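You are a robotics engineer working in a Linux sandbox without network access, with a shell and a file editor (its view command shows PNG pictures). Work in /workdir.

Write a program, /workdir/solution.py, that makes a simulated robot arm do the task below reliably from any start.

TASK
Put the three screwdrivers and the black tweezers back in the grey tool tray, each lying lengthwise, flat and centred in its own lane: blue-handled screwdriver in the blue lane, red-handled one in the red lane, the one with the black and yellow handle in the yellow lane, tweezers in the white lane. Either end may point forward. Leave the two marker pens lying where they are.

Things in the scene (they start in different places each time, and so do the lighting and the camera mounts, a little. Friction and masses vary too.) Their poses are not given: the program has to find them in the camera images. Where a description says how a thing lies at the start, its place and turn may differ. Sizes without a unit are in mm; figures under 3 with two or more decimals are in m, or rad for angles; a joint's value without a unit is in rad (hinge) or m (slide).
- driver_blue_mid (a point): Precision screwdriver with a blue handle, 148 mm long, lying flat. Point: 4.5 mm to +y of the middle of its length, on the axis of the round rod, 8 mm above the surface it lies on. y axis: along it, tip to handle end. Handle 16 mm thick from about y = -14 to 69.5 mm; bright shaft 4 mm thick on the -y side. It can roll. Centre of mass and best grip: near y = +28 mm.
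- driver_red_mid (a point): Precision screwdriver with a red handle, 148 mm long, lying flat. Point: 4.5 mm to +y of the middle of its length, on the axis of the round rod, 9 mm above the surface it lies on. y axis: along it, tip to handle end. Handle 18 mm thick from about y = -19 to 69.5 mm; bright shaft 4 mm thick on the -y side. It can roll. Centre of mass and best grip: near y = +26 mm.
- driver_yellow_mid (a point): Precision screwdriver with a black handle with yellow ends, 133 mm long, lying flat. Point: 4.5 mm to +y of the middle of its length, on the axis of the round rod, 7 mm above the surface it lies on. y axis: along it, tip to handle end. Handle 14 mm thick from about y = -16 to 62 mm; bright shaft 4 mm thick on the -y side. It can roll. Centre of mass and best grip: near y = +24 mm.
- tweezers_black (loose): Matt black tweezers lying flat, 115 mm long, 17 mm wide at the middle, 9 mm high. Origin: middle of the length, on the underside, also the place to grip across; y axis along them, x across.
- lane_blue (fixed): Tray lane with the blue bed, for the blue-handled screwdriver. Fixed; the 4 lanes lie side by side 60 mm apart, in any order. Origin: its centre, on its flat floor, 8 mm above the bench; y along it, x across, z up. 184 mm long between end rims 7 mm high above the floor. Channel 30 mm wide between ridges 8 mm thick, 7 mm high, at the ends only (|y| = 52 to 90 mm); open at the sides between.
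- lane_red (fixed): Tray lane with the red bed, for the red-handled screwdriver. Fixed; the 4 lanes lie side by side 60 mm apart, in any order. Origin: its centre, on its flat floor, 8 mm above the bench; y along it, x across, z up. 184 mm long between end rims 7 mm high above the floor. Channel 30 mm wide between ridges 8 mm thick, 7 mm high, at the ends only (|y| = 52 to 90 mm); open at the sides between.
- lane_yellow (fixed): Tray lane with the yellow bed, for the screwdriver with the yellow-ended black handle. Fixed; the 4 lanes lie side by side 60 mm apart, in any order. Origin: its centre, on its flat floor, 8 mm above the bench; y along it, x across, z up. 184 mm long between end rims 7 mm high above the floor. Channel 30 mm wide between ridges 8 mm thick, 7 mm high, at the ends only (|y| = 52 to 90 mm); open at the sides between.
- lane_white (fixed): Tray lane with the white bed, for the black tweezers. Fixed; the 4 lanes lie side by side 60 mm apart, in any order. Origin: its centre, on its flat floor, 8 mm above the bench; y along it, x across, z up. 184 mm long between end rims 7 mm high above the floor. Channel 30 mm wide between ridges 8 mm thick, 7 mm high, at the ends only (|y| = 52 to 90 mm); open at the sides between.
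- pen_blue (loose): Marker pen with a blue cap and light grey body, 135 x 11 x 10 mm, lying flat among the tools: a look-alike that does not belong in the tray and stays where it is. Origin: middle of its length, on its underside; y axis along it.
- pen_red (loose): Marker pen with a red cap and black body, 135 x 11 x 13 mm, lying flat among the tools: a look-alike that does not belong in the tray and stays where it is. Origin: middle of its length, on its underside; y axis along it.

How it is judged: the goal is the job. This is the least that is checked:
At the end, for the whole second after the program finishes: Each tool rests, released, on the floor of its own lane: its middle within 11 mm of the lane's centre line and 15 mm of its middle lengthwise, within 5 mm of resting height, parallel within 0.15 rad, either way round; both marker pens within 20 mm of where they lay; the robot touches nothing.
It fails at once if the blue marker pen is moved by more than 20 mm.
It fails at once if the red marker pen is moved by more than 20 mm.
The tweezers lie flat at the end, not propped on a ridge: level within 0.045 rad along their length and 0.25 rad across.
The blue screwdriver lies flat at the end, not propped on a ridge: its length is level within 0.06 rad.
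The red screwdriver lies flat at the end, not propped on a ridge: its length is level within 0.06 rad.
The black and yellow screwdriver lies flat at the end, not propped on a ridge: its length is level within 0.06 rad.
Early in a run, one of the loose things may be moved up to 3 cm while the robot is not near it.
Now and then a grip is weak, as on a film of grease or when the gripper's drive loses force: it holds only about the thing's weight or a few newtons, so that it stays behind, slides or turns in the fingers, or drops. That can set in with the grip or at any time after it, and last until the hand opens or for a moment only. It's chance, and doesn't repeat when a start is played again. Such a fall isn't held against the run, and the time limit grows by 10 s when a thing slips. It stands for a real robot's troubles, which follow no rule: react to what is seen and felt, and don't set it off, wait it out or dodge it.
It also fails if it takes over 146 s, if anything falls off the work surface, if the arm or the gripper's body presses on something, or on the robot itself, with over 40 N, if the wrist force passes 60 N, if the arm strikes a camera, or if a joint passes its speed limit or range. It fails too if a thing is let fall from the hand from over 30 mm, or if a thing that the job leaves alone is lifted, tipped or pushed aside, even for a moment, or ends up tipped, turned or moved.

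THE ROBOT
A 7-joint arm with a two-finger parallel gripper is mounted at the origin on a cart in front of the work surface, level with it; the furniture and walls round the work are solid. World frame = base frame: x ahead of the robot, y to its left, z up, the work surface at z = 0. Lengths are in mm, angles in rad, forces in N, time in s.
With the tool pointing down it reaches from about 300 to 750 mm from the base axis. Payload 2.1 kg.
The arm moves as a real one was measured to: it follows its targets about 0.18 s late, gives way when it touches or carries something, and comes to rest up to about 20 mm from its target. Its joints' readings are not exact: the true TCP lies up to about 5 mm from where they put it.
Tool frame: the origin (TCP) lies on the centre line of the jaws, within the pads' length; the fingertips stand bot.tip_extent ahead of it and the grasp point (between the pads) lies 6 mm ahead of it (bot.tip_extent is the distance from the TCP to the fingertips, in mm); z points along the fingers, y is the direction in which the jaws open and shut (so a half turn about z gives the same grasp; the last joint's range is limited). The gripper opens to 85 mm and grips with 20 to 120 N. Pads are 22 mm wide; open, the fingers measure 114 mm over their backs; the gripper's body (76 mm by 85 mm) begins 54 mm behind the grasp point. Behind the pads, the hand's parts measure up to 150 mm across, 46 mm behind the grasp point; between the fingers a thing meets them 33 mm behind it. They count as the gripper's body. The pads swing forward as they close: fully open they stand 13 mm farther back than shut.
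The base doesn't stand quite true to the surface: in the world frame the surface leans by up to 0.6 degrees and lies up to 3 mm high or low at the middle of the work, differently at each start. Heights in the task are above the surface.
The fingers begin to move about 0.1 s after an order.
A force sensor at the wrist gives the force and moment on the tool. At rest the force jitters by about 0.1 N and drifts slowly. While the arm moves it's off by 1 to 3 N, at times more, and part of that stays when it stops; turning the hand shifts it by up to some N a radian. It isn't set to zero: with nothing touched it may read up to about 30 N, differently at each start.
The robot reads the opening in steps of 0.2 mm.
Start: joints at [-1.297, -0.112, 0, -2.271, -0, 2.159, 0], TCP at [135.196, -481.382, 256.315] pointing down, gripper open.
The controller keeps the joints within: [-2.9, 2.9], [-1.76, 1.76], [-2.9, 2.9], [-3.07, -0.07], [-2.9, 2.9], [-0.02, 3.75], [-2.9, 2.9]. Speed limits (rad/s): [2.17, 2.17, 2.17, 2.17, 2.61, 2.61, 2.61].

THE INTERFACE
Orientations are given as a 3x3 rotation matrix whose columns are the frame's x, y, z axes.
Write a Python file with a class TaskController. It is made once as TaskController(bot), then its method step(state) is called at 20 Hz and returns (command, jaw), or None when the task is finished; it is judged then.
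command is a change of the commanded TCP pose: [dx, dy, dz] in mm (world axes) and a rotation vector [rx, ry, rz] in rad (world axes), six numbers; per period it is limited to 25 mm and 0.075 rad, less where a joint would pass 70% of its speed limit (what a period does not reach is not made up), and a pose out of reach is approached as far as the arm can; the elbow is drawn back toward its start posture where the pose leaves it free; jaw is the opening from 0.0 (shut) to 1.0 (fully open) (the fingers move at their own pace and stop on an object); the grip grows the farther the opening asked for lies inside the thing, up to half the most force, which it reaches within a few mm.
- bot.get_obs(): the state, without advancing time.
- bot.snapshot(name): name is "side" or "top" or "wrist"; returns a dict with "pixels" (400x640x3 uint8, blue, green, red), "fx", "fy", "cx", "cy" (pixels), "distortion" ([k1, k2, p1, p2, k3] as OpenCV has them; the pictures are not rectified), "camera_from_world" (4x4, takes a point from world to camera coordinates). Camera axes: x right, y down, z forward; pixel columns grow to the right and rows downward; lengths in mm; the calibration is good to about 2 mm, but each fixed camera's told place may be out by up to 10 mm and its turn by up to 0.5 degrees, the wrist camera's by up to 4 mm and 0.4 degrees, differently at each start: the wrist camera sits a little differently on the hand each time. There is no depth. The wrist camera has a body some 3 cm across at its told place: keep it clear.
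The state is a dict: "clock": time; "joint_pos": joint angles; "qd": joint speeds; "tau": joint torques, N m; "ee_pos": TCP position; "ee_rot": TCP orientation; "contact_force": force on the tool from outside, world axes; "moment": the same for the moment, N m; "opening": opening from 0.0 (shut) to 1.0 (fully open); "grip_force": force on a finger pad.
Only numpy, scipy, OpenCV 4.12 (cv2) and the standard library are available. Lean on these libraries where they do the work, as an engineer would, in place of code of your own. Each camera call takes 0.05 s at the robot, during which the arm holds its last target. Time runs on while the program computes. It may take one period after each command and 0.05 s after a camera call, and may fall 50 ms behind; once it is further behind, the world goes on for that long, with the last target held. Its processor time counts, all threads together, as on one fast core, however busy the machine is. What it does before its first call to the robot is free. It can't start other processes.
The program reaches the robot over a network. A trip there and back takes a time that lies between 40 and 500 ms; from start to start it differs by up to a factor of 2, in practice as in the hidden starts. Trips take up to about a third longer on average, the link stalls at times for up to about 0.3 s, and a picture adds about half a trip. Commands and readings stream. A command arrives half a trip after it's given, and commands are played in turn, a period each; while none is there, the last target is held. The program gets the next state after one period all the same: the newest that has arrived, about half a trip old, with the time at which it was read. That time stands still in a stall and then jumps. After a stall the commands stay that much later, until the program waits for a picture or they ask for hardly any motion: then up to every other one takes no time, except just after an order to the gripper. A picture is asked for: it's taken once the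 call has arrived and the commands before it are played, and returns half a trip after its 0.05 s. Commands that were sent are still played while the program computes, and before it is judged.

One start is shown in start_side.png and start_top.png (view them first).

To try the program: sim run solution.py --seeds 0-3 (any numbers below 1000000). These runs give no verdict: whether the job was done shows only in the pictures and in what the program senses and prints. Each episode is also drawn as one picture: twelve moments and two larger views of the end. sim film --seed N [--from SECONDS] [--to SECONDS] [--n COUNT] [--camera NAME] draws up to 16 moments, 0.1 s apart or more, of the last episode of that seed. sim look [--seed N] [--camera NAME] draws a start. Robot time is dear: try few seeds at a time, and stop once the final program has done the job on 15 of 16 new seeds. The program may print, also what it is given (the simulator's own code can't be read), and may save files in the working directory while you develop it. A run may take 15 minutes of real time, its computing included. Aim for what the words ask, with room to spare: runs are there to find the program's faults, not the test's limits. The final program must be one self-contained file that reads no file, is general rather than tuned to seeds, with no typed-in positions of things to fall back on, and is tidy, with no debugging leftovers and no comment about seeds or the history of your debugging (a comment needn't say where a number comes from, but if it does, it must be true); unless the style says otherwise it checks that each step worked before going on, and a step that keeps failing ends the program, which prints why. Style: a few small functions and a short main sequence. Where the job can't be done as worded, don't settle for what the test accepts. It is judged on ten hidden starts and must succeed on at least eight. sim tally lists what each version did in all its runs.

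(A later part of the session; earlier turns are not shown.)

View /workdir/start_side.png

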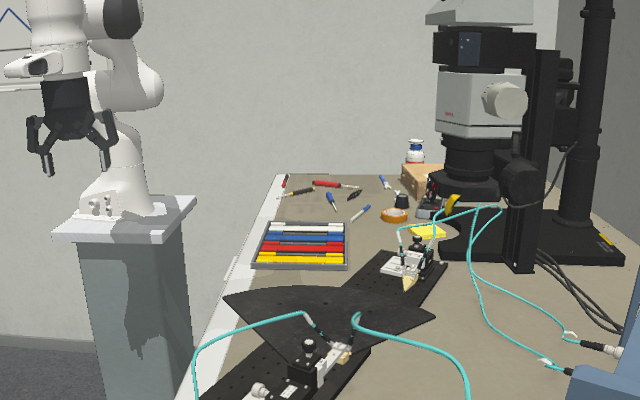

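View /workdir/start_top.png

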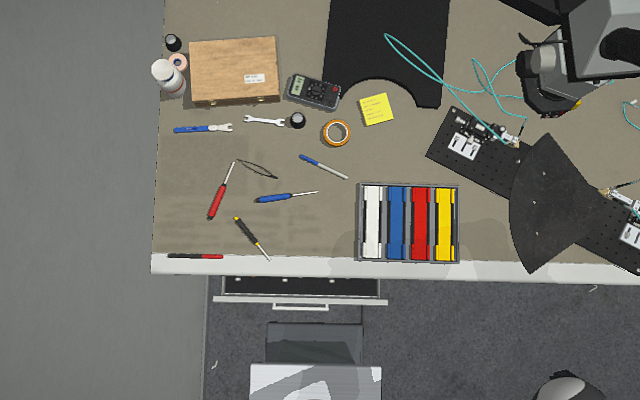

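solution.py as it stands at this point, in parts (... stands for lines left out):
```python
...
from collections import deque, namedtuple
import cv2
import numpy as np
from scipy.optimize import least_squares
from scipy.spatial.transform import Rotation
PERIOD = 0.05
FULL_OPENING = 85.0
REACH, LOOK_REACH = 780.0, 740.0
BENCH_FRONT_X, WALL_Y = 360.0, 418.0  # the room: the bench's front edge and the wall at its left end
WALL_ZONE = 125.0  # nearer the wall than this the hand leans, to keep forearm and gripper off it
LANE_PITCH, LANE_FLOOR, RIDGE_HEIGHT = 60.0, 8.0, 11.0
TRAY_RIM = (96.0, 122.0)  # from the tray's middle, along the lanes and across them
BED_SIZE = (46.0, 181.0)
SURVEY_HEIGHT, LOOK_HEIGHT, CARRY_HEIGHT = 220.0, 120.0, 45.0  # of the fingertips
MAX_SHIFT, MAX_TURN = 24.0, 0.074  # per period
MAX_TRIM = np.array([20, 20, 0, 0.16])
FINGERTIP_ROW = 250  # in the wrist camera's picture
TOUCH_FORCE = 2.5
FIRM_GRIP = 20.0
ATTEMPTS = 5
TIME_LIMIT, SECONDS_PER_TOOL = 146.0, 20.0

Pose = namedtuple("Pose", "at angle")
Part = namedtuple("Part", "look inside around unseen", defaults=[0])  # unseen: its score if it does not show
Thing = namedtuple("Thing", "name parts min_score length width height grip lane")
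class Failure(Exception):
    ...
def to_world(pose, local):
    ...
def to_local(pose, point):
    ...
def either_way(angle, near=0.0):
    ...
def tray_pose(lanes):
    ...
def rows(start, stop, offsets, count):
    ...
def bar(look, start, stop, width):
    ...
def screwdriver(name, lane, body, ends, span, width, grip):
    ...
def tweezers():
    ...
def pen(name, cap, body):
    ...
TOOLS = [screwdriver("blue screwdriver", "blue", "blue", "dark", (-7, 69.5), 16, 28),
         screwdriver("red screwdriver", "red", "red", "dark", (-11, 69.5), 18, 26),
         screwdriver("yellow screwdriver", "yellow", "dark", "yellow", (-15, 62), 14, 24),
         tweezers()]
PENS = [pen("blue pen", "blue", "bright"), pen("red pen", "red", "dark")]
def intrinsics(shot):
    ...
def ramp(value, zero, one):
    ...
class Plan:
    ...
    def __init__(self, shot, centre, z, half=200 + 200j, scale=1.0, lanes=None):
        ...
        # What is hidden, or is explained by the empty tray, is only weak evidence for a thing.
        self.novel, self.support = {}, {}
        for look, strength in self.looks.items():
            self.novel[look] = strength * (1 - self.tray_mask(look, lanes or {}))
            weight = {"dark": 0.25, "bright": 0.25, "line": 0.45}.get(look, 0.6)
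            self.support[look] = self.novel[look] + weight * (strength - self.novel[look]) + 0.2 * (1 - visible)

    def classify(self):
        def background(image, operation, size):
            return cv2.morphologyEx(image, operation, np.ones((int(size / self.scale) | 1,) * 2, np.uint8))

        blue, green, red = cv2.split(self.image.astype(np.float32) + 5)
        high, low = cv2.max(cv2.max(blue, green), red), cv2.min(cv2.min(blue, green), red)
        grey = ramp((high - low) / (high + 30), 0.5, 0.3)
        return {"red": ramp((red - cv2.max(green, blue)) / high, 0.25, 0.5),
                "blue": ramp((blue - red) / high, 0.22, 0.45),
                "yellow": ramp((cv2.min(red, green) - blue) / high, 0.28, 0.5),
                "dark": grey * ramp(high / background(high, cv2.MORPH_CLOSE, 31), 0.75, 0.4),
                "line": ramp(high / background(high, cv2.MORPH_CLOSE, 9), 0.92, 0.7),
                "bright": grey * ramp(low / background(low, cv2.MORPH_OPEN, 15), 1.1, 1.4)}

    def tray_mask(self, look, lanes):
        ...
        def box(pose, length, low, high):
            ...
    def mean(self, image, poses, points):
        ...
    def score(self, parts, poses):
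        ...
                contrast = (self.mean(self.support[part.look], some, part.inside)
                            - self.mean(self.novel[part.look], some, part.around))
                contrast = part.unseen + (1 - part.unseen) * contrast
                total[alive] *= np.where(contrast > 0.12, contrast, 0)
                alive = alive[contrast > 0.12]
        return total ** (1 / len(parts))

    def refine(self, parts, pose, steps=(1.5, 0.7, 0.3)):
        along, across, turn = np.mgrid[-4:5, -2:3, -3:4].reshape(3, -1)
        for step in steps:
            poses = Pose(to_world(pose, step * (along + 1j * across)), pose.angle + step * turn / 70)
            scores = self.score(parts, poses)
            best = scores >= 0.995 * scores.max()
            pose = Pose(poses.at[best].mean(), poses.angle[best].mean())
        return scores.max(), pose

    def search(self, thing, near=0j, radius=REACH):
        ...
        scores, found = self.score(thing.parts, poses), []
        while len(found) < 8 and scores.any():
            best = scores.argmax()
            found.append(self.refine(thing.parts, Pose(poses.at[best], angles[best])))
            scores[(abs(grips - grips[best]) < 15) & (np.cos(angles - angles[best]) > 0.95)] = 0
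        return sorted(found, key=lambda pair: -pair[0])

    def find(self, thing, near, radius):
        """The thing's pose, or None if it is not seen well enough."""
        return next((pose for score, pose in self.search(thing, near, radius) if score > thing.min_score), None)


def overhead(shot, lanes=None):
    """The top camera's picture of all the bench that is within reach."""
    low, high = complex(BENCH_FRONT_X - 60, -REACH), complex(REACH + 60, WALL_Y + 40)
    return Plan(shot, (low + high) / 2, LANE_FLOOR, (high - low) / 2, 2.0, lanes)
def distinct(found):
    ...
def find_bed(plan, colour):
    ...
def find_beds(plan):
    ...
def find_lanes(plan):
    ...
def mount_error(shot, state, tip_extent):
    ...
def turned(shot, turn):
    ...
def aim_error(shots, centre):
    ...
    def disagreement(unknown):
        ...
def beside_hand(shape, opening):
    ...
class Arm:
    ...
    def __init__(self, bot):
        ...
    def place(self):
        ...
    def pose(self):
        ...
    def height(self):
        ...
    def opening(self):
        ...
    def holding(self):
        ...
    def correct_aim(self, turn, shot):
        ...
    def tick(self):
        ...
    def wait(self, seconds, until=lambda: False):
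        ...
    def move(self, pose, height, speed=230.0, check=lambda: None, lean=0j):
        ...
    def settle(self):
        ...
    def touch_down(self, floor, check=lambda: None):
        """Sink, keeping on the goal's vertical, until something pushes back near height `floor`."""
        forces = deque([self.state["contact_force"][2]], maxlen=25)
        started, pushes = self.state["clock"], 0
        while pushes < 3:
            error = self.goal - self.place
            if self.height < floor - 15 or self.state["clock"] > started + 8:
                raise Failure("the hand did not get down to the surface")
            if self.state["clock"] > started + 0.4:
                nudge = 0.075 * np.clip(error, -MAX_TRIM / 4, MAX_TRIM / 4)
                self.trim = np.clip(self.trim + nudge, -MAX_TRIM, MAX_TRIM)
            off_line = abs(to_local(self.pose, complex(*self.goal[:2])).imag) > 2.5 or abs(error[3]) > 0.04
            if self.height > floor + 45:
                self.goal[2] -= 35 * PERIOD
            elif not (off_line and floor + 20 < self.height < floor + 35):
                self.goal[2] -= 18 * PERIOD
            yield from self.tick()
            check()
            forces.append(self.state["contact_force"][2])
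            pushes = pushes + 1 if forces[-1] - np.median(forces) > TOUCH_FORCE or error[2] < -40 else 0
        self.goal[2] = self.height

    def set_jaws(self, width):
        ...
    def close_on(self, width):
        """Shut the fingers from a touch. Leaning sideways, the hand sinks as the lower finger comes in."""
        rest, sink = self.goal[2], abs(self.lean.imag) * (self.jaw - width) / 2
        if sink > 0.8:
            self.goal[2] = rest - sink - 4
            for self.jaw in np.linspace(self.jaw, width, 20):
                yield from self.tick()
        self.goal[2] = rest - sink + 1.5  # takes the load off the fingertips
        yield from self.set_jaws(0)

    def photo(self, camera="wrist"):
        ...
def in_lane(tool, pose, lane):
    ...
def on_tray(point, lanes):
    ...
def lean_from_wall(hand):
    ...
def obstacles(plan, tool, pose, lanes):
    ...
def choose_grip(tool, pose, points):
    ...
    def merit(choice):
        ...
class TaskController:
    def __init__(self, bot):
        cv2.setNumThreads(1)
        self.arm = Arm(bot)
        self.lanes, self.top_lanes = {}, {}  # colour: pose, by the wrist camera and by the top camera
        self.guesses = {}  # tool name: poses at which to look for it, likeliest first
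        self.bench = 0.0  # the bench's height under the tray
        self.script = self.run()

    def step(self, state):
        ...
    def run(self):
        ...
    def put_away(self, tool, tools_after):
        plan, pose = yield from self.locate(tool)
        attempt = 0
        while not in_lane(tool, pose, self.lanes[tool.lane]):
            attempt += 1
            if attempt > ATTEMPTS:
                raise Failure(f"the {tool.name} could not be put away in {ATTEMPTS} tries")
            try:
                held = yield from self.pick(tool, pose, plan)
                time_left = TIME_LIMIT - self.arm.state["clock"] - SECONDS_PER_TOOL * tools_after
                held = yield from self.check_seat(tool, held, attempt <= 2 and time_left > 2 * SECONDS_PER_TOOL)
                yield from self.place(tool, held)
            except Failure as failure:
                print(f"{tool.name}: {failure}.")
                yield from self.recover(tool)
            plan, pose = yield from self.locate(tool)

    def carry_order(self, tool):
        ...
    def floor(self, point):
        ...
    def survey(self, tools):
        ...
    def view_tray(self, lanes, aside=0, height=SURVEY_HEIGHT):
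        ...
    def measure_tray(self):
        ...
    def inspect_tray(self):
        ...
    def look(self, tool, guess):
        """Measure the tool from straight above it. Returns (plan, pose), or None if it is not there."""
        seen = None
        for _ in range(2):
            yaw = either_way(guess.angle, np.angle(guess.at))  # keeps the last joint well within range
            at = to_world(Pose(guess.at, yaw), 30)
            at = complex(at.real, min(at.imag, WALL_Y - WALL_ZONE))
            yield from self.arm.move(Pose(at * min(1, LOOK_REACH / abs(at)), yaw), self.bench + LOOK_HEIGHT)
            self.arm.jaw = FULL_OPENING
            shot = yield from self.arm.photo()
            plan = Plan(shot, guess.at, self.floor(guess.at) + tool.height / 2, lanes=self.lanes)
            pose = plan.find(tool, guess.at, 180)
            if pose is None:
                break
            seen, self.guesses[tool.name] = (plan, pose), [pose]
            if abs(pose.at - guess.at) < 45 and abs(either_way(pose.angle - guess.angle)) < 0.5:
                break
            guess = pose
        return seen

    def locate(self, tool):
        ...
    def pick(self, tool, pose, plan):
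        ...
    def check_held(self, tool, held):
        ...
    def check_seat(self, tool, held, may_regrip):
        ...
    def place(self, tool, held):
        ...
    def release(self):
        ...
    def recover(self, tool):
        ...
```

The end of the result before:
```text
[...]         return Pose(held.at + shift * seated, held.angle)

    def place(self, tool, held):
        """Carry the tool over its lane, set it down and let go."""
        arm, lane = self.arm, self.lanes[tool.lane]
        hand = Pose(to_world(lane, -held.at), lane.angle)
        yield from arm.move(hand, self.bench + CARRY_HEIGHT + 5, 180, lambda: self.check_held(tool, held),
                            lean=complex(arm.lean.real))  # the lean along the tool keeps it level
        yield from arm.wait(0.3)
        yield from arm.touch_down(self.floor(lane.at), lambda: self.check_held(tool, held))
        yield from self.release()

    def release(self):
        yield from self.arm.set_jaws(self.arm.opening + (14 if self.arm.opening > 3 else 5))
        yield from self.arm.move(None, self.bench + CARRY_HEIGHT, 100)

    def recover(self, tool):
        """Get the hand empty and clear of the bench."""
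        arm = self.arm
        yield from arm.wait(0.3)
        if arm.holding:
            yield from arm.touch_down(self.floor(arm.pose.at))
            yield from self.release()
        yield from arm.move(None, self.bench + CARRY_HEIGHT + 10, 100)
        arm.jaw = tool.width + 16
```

```bash
cd /workdir; python3 - <<'E'
s=open('solution.py').read()
def rep(a,b):
    global s
    assert a in s,a
    s=s.replace(a,b)
rep('''    def find(self, thing, near, radius):
        """The thing's pose, or None if it is not seen well enough."""
        return next((pose for score, pose in self.search(thing, near, radius) if score > thing.min_score), None)
''','''    def find(self, thing, near, radius, full_lanes=()):
        """The thing's pose, outside lanes that other tools fill, or None if it is not seen well enough."""
        for score, pose in self.search(thing, near, radius):
            offsets = [to_local(lane, pose.at) for lane in full_lanes]
            if score > thing.min_score and not any(abs(off.real) < 90 and abs(off.imag) < 15 for off in offsets):
                return pose
        return None
''')
rep("            pose = plan.find(tool, guess.at, 180)\n","            pose = plan.find(tool, guess.at, 180, [self.lanes[colour] for colour in self.filled - {tool.lane}])\n")
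rep("        self.bench = 0.0  #","        self.filled = set()  # colours of the lanes that hold their tool\n        self.bench = 0.0  #")
rep('''            plan, pose = yield from self.locate(tool)

''','''            plan, pose = yield from self.locate(tool)
        self.filled.add(tool.lane)

''')
rep("maxlen=25","maxlen=60")
rep('''            pushes = pushes + 1 if forces[-1] - np.median(forces) > TOUCH_FORCE or error[2] < -40 else 0
''','''            limit = TOUCH_FORCE if self.height < floor + 18 else BUMP_FORCE
            pushes = pushes + 1 if forces[-1] - np.median(forces) > limit or error[2] < -45 else 0
''')
rep("TOUCH_FORCE = 2.5\n","TOUCH_FORCE, BUMP_FORCE = 2.5, 7.0  # where a surface is expected, and above that\n")
rep('''            for self.jaw in np.linspace(self.jaw, width, 20):
''','''            for jaw in np.linspace(self.jaw, width, 20):
                self.jaw = jaw
''')
rep('''def refine(self, parts, pose, steps=(1.5, 0.7, 0.3)):
''','''def refine(self, parts, pose):
        """The best (score, pose) close to a pose."""
''')
rep("for step in steps:","for step in (1.5, 0.7, 0.3):")
rep('''    def classify(self):
''','''    def classify(self):
        """How strongly each pixel has each look. All are ratios, so exposure and broad shadows cancel."""
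''')
open('solution.py','w').write(s)
E
cat > dev/ends.py <<'E'
import sys,glob,os,subprocess,cv2,numpy as np
rows=[]
for s in sys.argv[1:]:
    f=max(glob.glob(f'pics/film_*_{s}.png'),key=os.path.getmtime); im=cv2.imread(f)[675:]
    p=subprocess.check_output(['sim','look','--seed',s,'--camera','top'],text=True).split()[-1]; a=cv2.resize(cv2.imread(p),None,fx=1.125,fy=1.125)[:,60:660]
    r=np.hstack([im[0:300,90:510],a[50:350,80:460],im[50:350,680:1060]]); rows.append(cv2.putText(r.copy(),s,(5,290),0,.8,(0,255,0),2))
cv2.imwrite('dev/m.png',cv2.resize(np.vstack(rows),None,fx=1.4,fy=1.4,interpolation=cv2.INTER_CUBIC))
E
sim run solution.py --seeds 1000-1003; python3 dev/ends.py 1000 1001 1002 1003
```

View /workdir/dev/m.png

```text
seed 1000: ran (83.55 s, 2.65 s of it while the program computed)
  peaks (forces smoothed over 0.04 s; joint_speed as a share of its limit): {'wrist_N': 8.8, 'joint_speed': 0.5}
  printed:
    All four tools lie in their lanes.
seed 1001: ran (86.68 s, 1.97 s of it while the program computed)
  peaks (forces smoothed over 0.04 s; joint_speed as a share of its limit): {'wrist_N': 10.79, 'joint_speed': 0.45}
  printed:
    All four tools lie in their lanes.
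seed 1002: ran (117.55 s, 2.19 s of it while the program computed)
  peaks (forces smoothed over 0.04 s; joint_speed as a share of its limit): {'wrist_N': 10.62, 'joint_speed': 0.35}
  printed:
    red screwdriver: the grip is weak.
    red screwdriver: the grip is weak.
    All four tools lie in their lanes.
seed 1003: ran (83.8 s, 2.15 s of it while the program computed)
  peaks (forces smoothed over 0.04 s; joint_speed as a share of its limit): {'wrist_N': 10.72, 'joint_speed': 0.48}
  printed:
    All four tools lie in their lanes.
seed 1000 drawn, picture: /workdir/pics/film_39_1000.png
seed 1001 drawn, picture: /workdir/pics/film_39_1001.png
seed 1002 drawn, picture: /workdir/pics/film_39_1002.png
seed 1003 drawn, picture: /workdir/pics/film_39_1003.png
4 run
```

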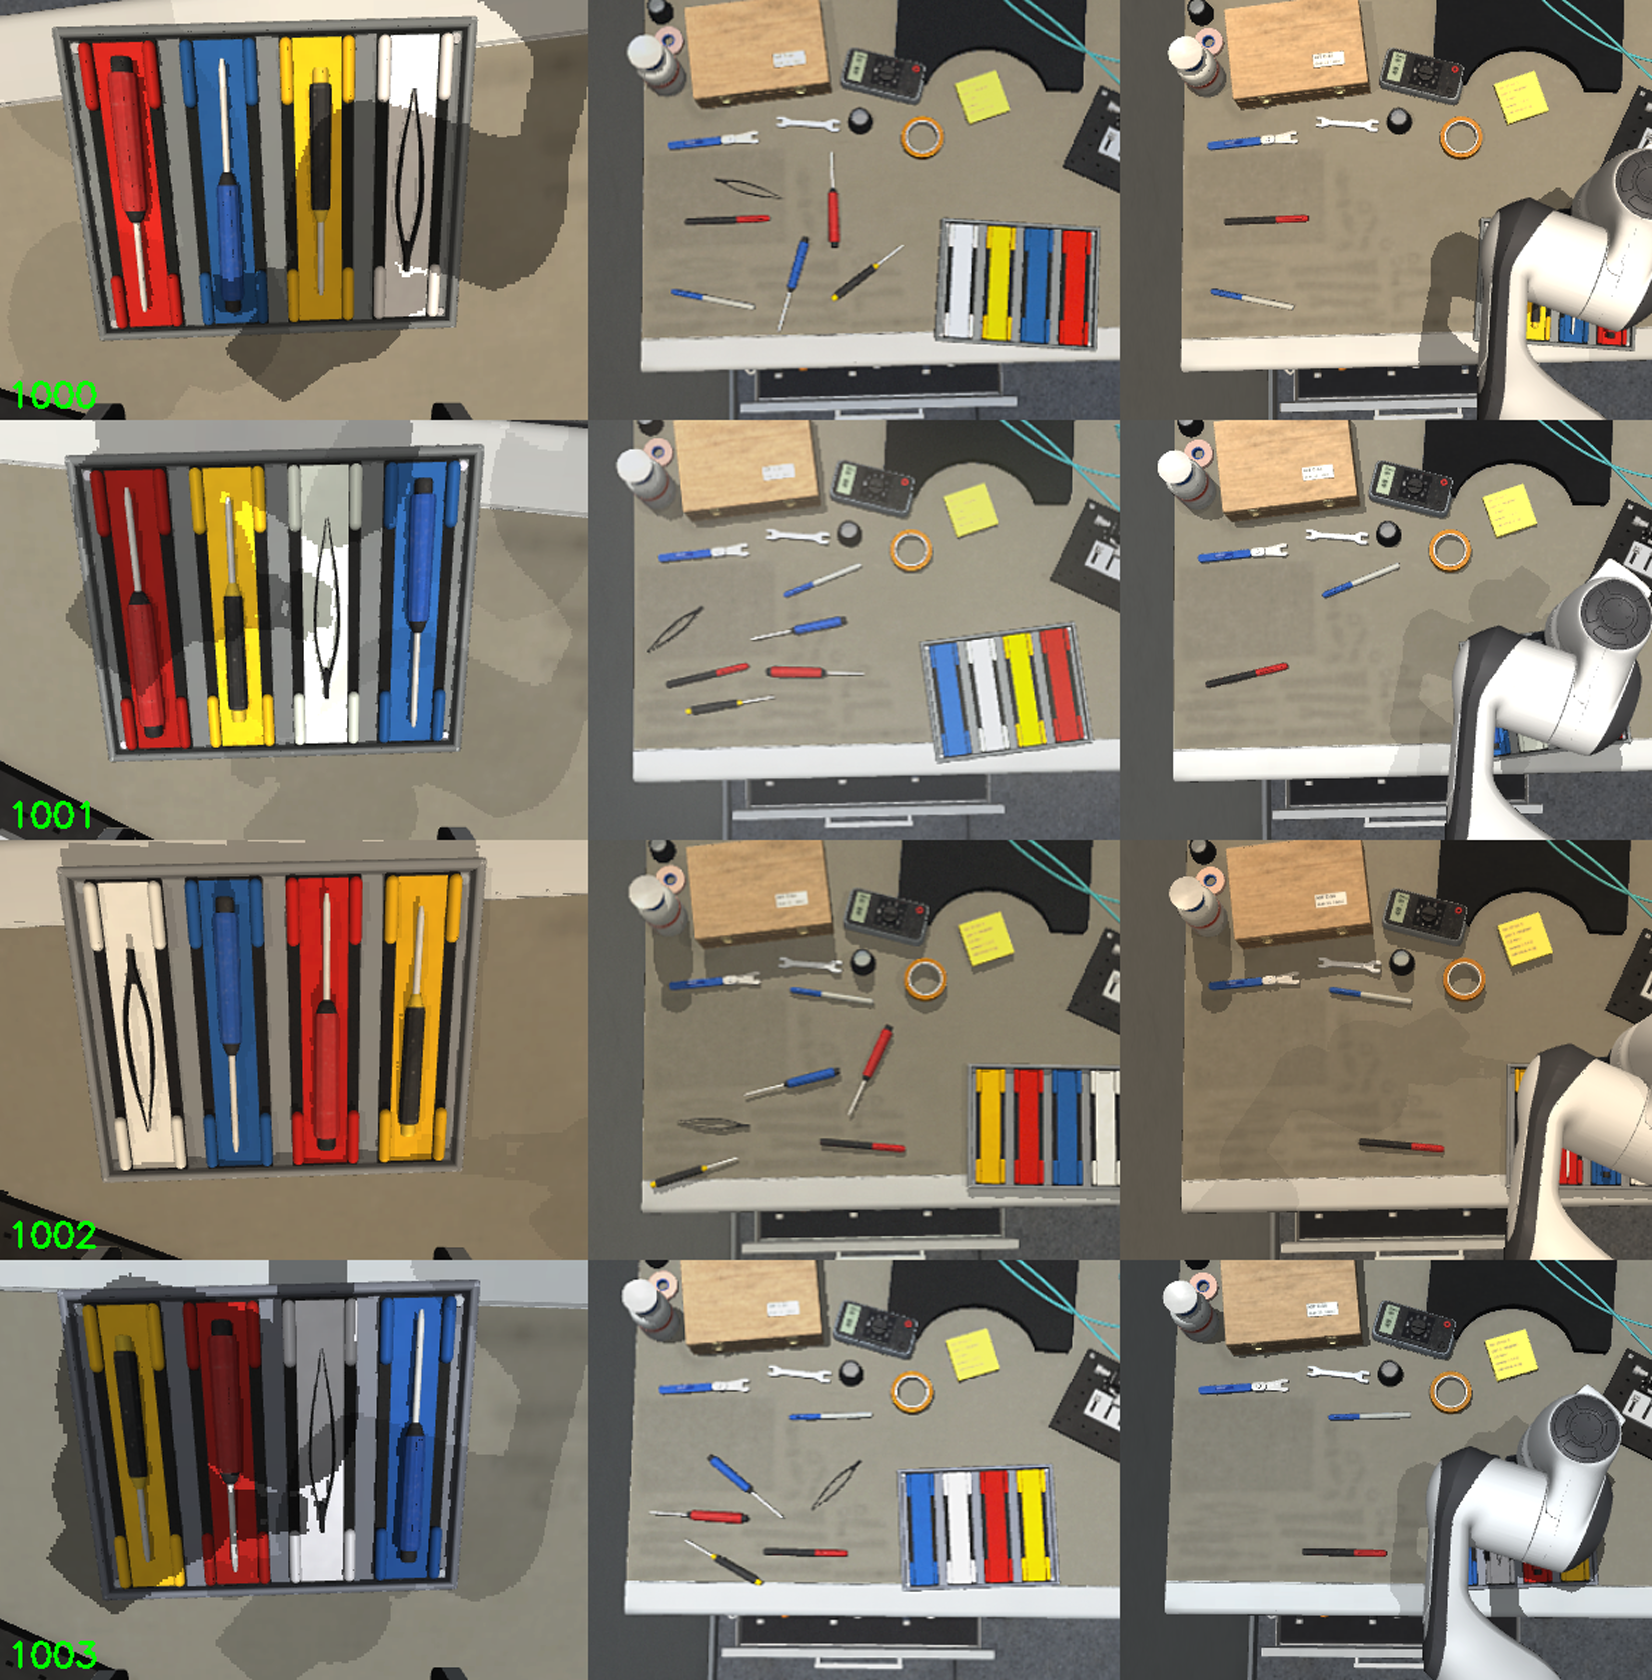

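```bash
cd /workdir && md5sum solution.py && sim run solution.py --seeds 1004-1007; python3 dev/ends.py 1004 1005 1006 1007
```

```text
22fe8230f520be3b58ee22abc066f9f1  solution.py
seed 1004: ran (89.29 s, 2.16 s of it while the program computed)
  peaks (forces smoothed over 0.04 s; joint_speed as a share of its limit): {'wrist_N': 11.04, 'joint_speed': 0.51}
  printed:
    All four tools lie in their lanes.
seed 1005: ran (85.8 s, 2.36 s of it while the program computed)
  peaks (forces smoothed over 0.04 s; joint_speed as a share of its limit): {'wrist_N': 10.05, 'joint_speed': 0.52}
  printed:
    All four tools lie in their lanes.
seed 1006: ran (80.58 s, 2.3 s of it while the program computed)
  peaks (forces smoothed over 0.04 s; joint_speed as a share of its limit): {'wrist_N': 11.84, 'joint_speed': 0.49}
  printed:
    All four tools lie in their lanes.
seed 1007: ran (86.26 s, 2.2 s of it while the program computed)
  peaks (forces smoothed over 0.04 s; joint_speed as a share of its limit): {'wrist_N': 15.05, 'joint_speed': 0.31}
  printed:
    All four tools lie in their lanes.
seed 1004 drawn, picture: /workdir/pics/film_43_1004.png
seed 1005 drawn, picture: /workdir/pics/film_43_1005.png
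seed 1006 drawn, picture: /workdir/pics/film_43_1006.png
seed 1007 drawn, picture: /workdir/pics/film_43_1007.png
4 run
```

View /workdir/dev/m.png

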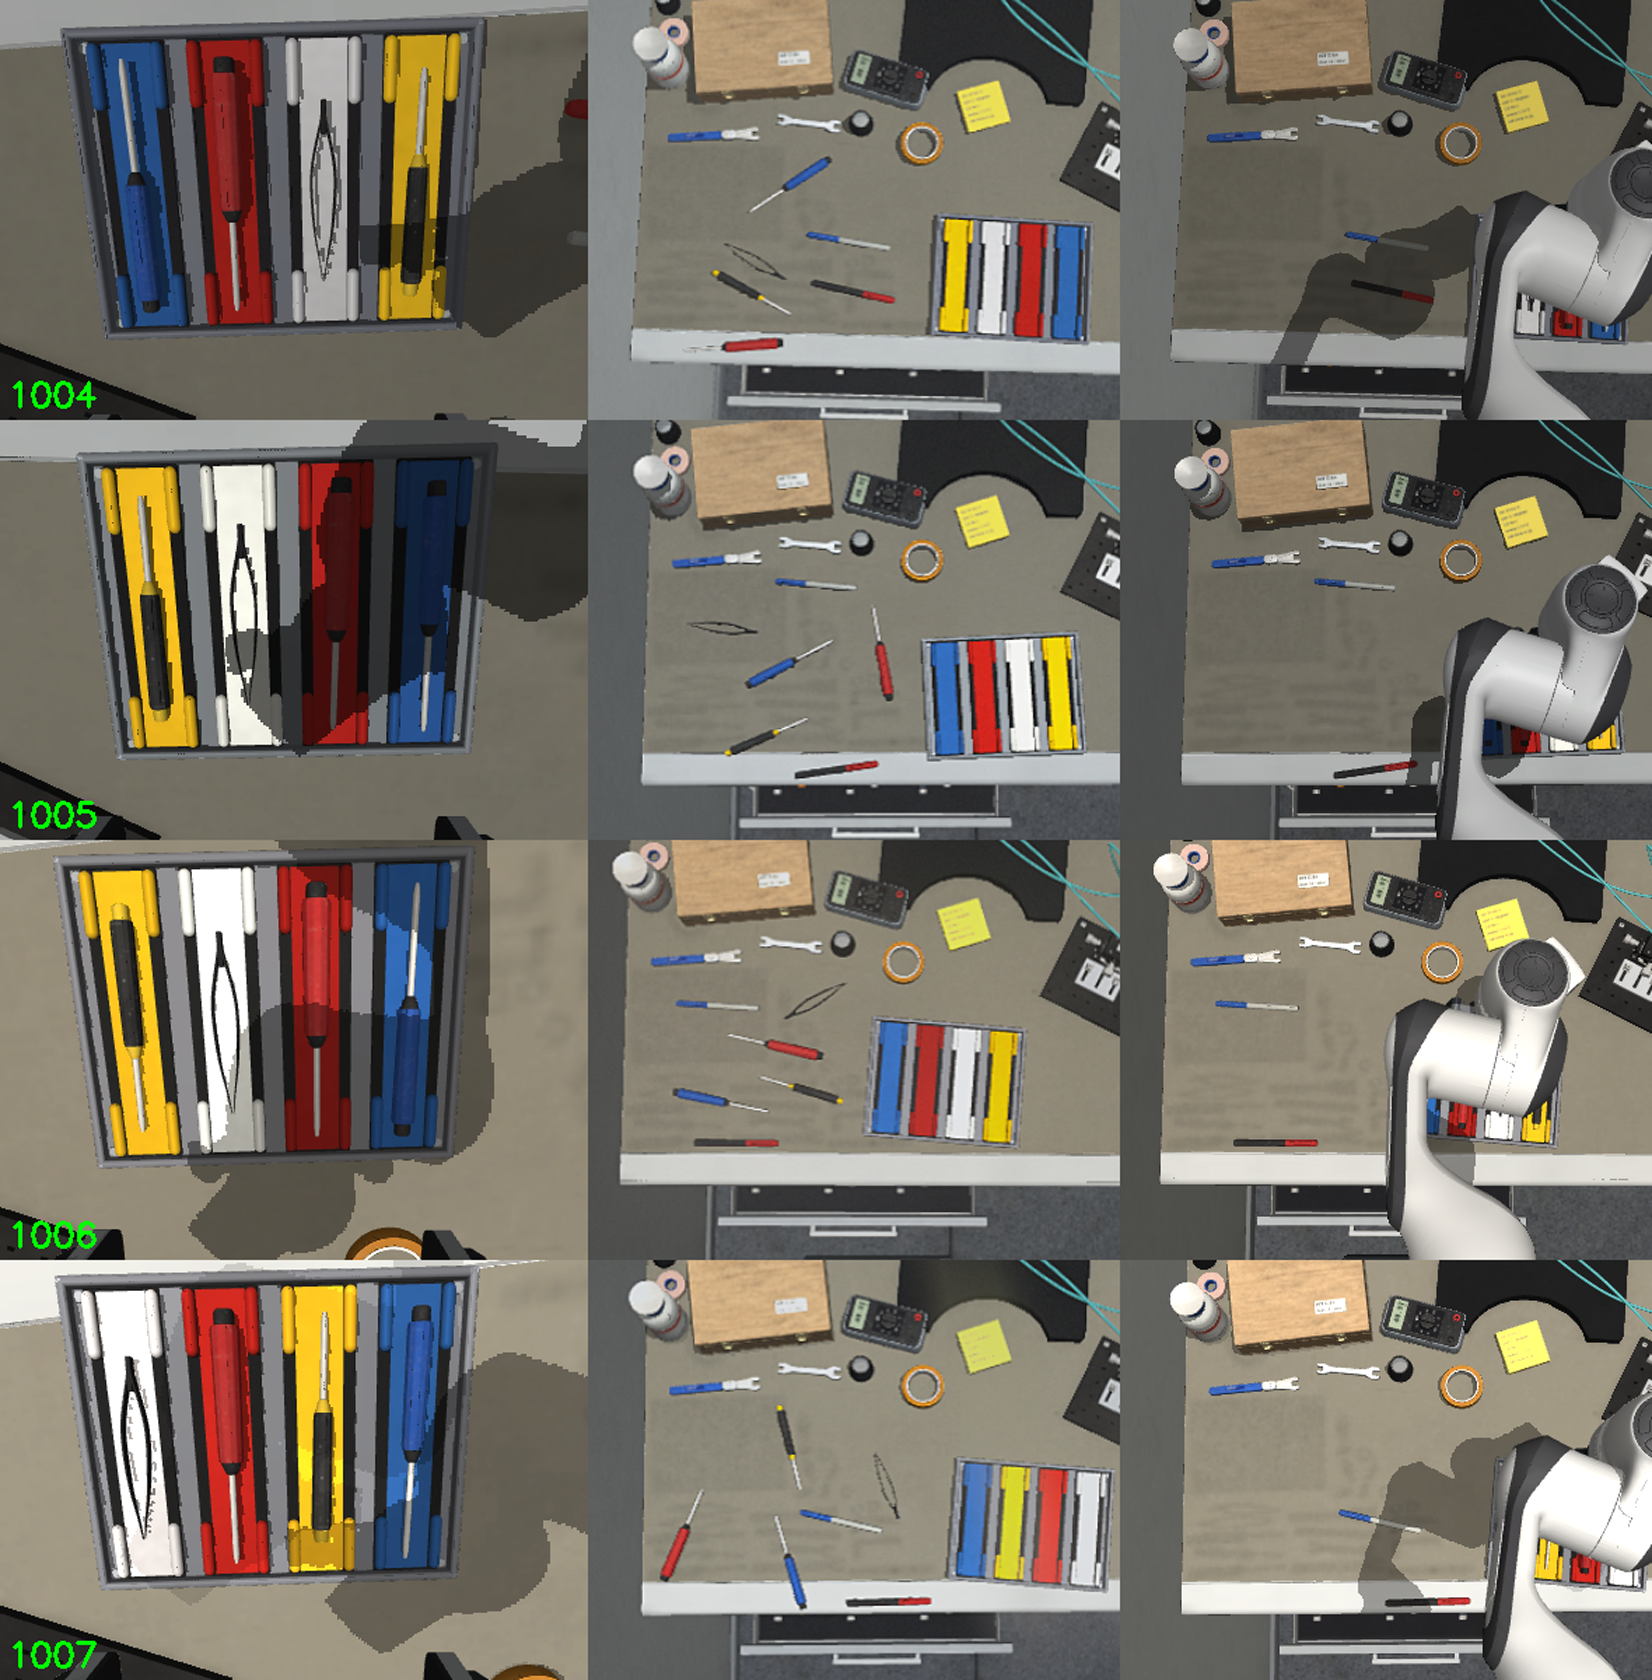

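```bash
cd /workdir && sim run solution.py --seeds 1008-1011; python3 dev/ends.py 1008 1009 1010 1011
```

```text
seed 1008: ran (86.68 s, 2.07 s of it while the program computed)
  peaks (forces smoothed over 0.04 s; joint_speed as a share of its limit): {'wrist_N': 11.67, 'joint_speed': 0.53}
  printed:
    All four tools lie in their lanes.
seed 1009: ran (80.08 s, 2.27 s of it while the program computed)
  peaks (forces smoothed over 0.04 s; joint_speed as a share of its limit): {'wrist_N': 10.15, 'joint_speed': 0.51}
  printed:
    All four tools lie in their lanes.
seed 1010: ran (80.73 s, 2.33 s of it while the program computed)
  peaks (forces smoothed over 0.04 s; joint_speed as a share of its limit): {'wrist_N': 10.55, 'joint_speed': 0.46}
  printed:
    All four tools lie in their lanes.
seed 1011: ran (87.78 s, 2.17 s of it while the program computed)
  peaks (forces smoothed over 0.04 s; joint_speed as a share of its limit): {'wrist_N': 13.01, 'joint_speed': 0.49}
  printed:
    All four tools lie in their lanes.
seed 1008 drawn, picture: /workdir/pics/film_47_1008.png
seed 1009 drawn, picture: /workdir/pics/film_47_1009.png
seed 1010 drawn, picture: /workdir/pics/film_47_1010.png
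seed 1011 drawn, picture: /workdir/pics/film_47_1011.png
4 run
```

View /workdir/dev/m.png

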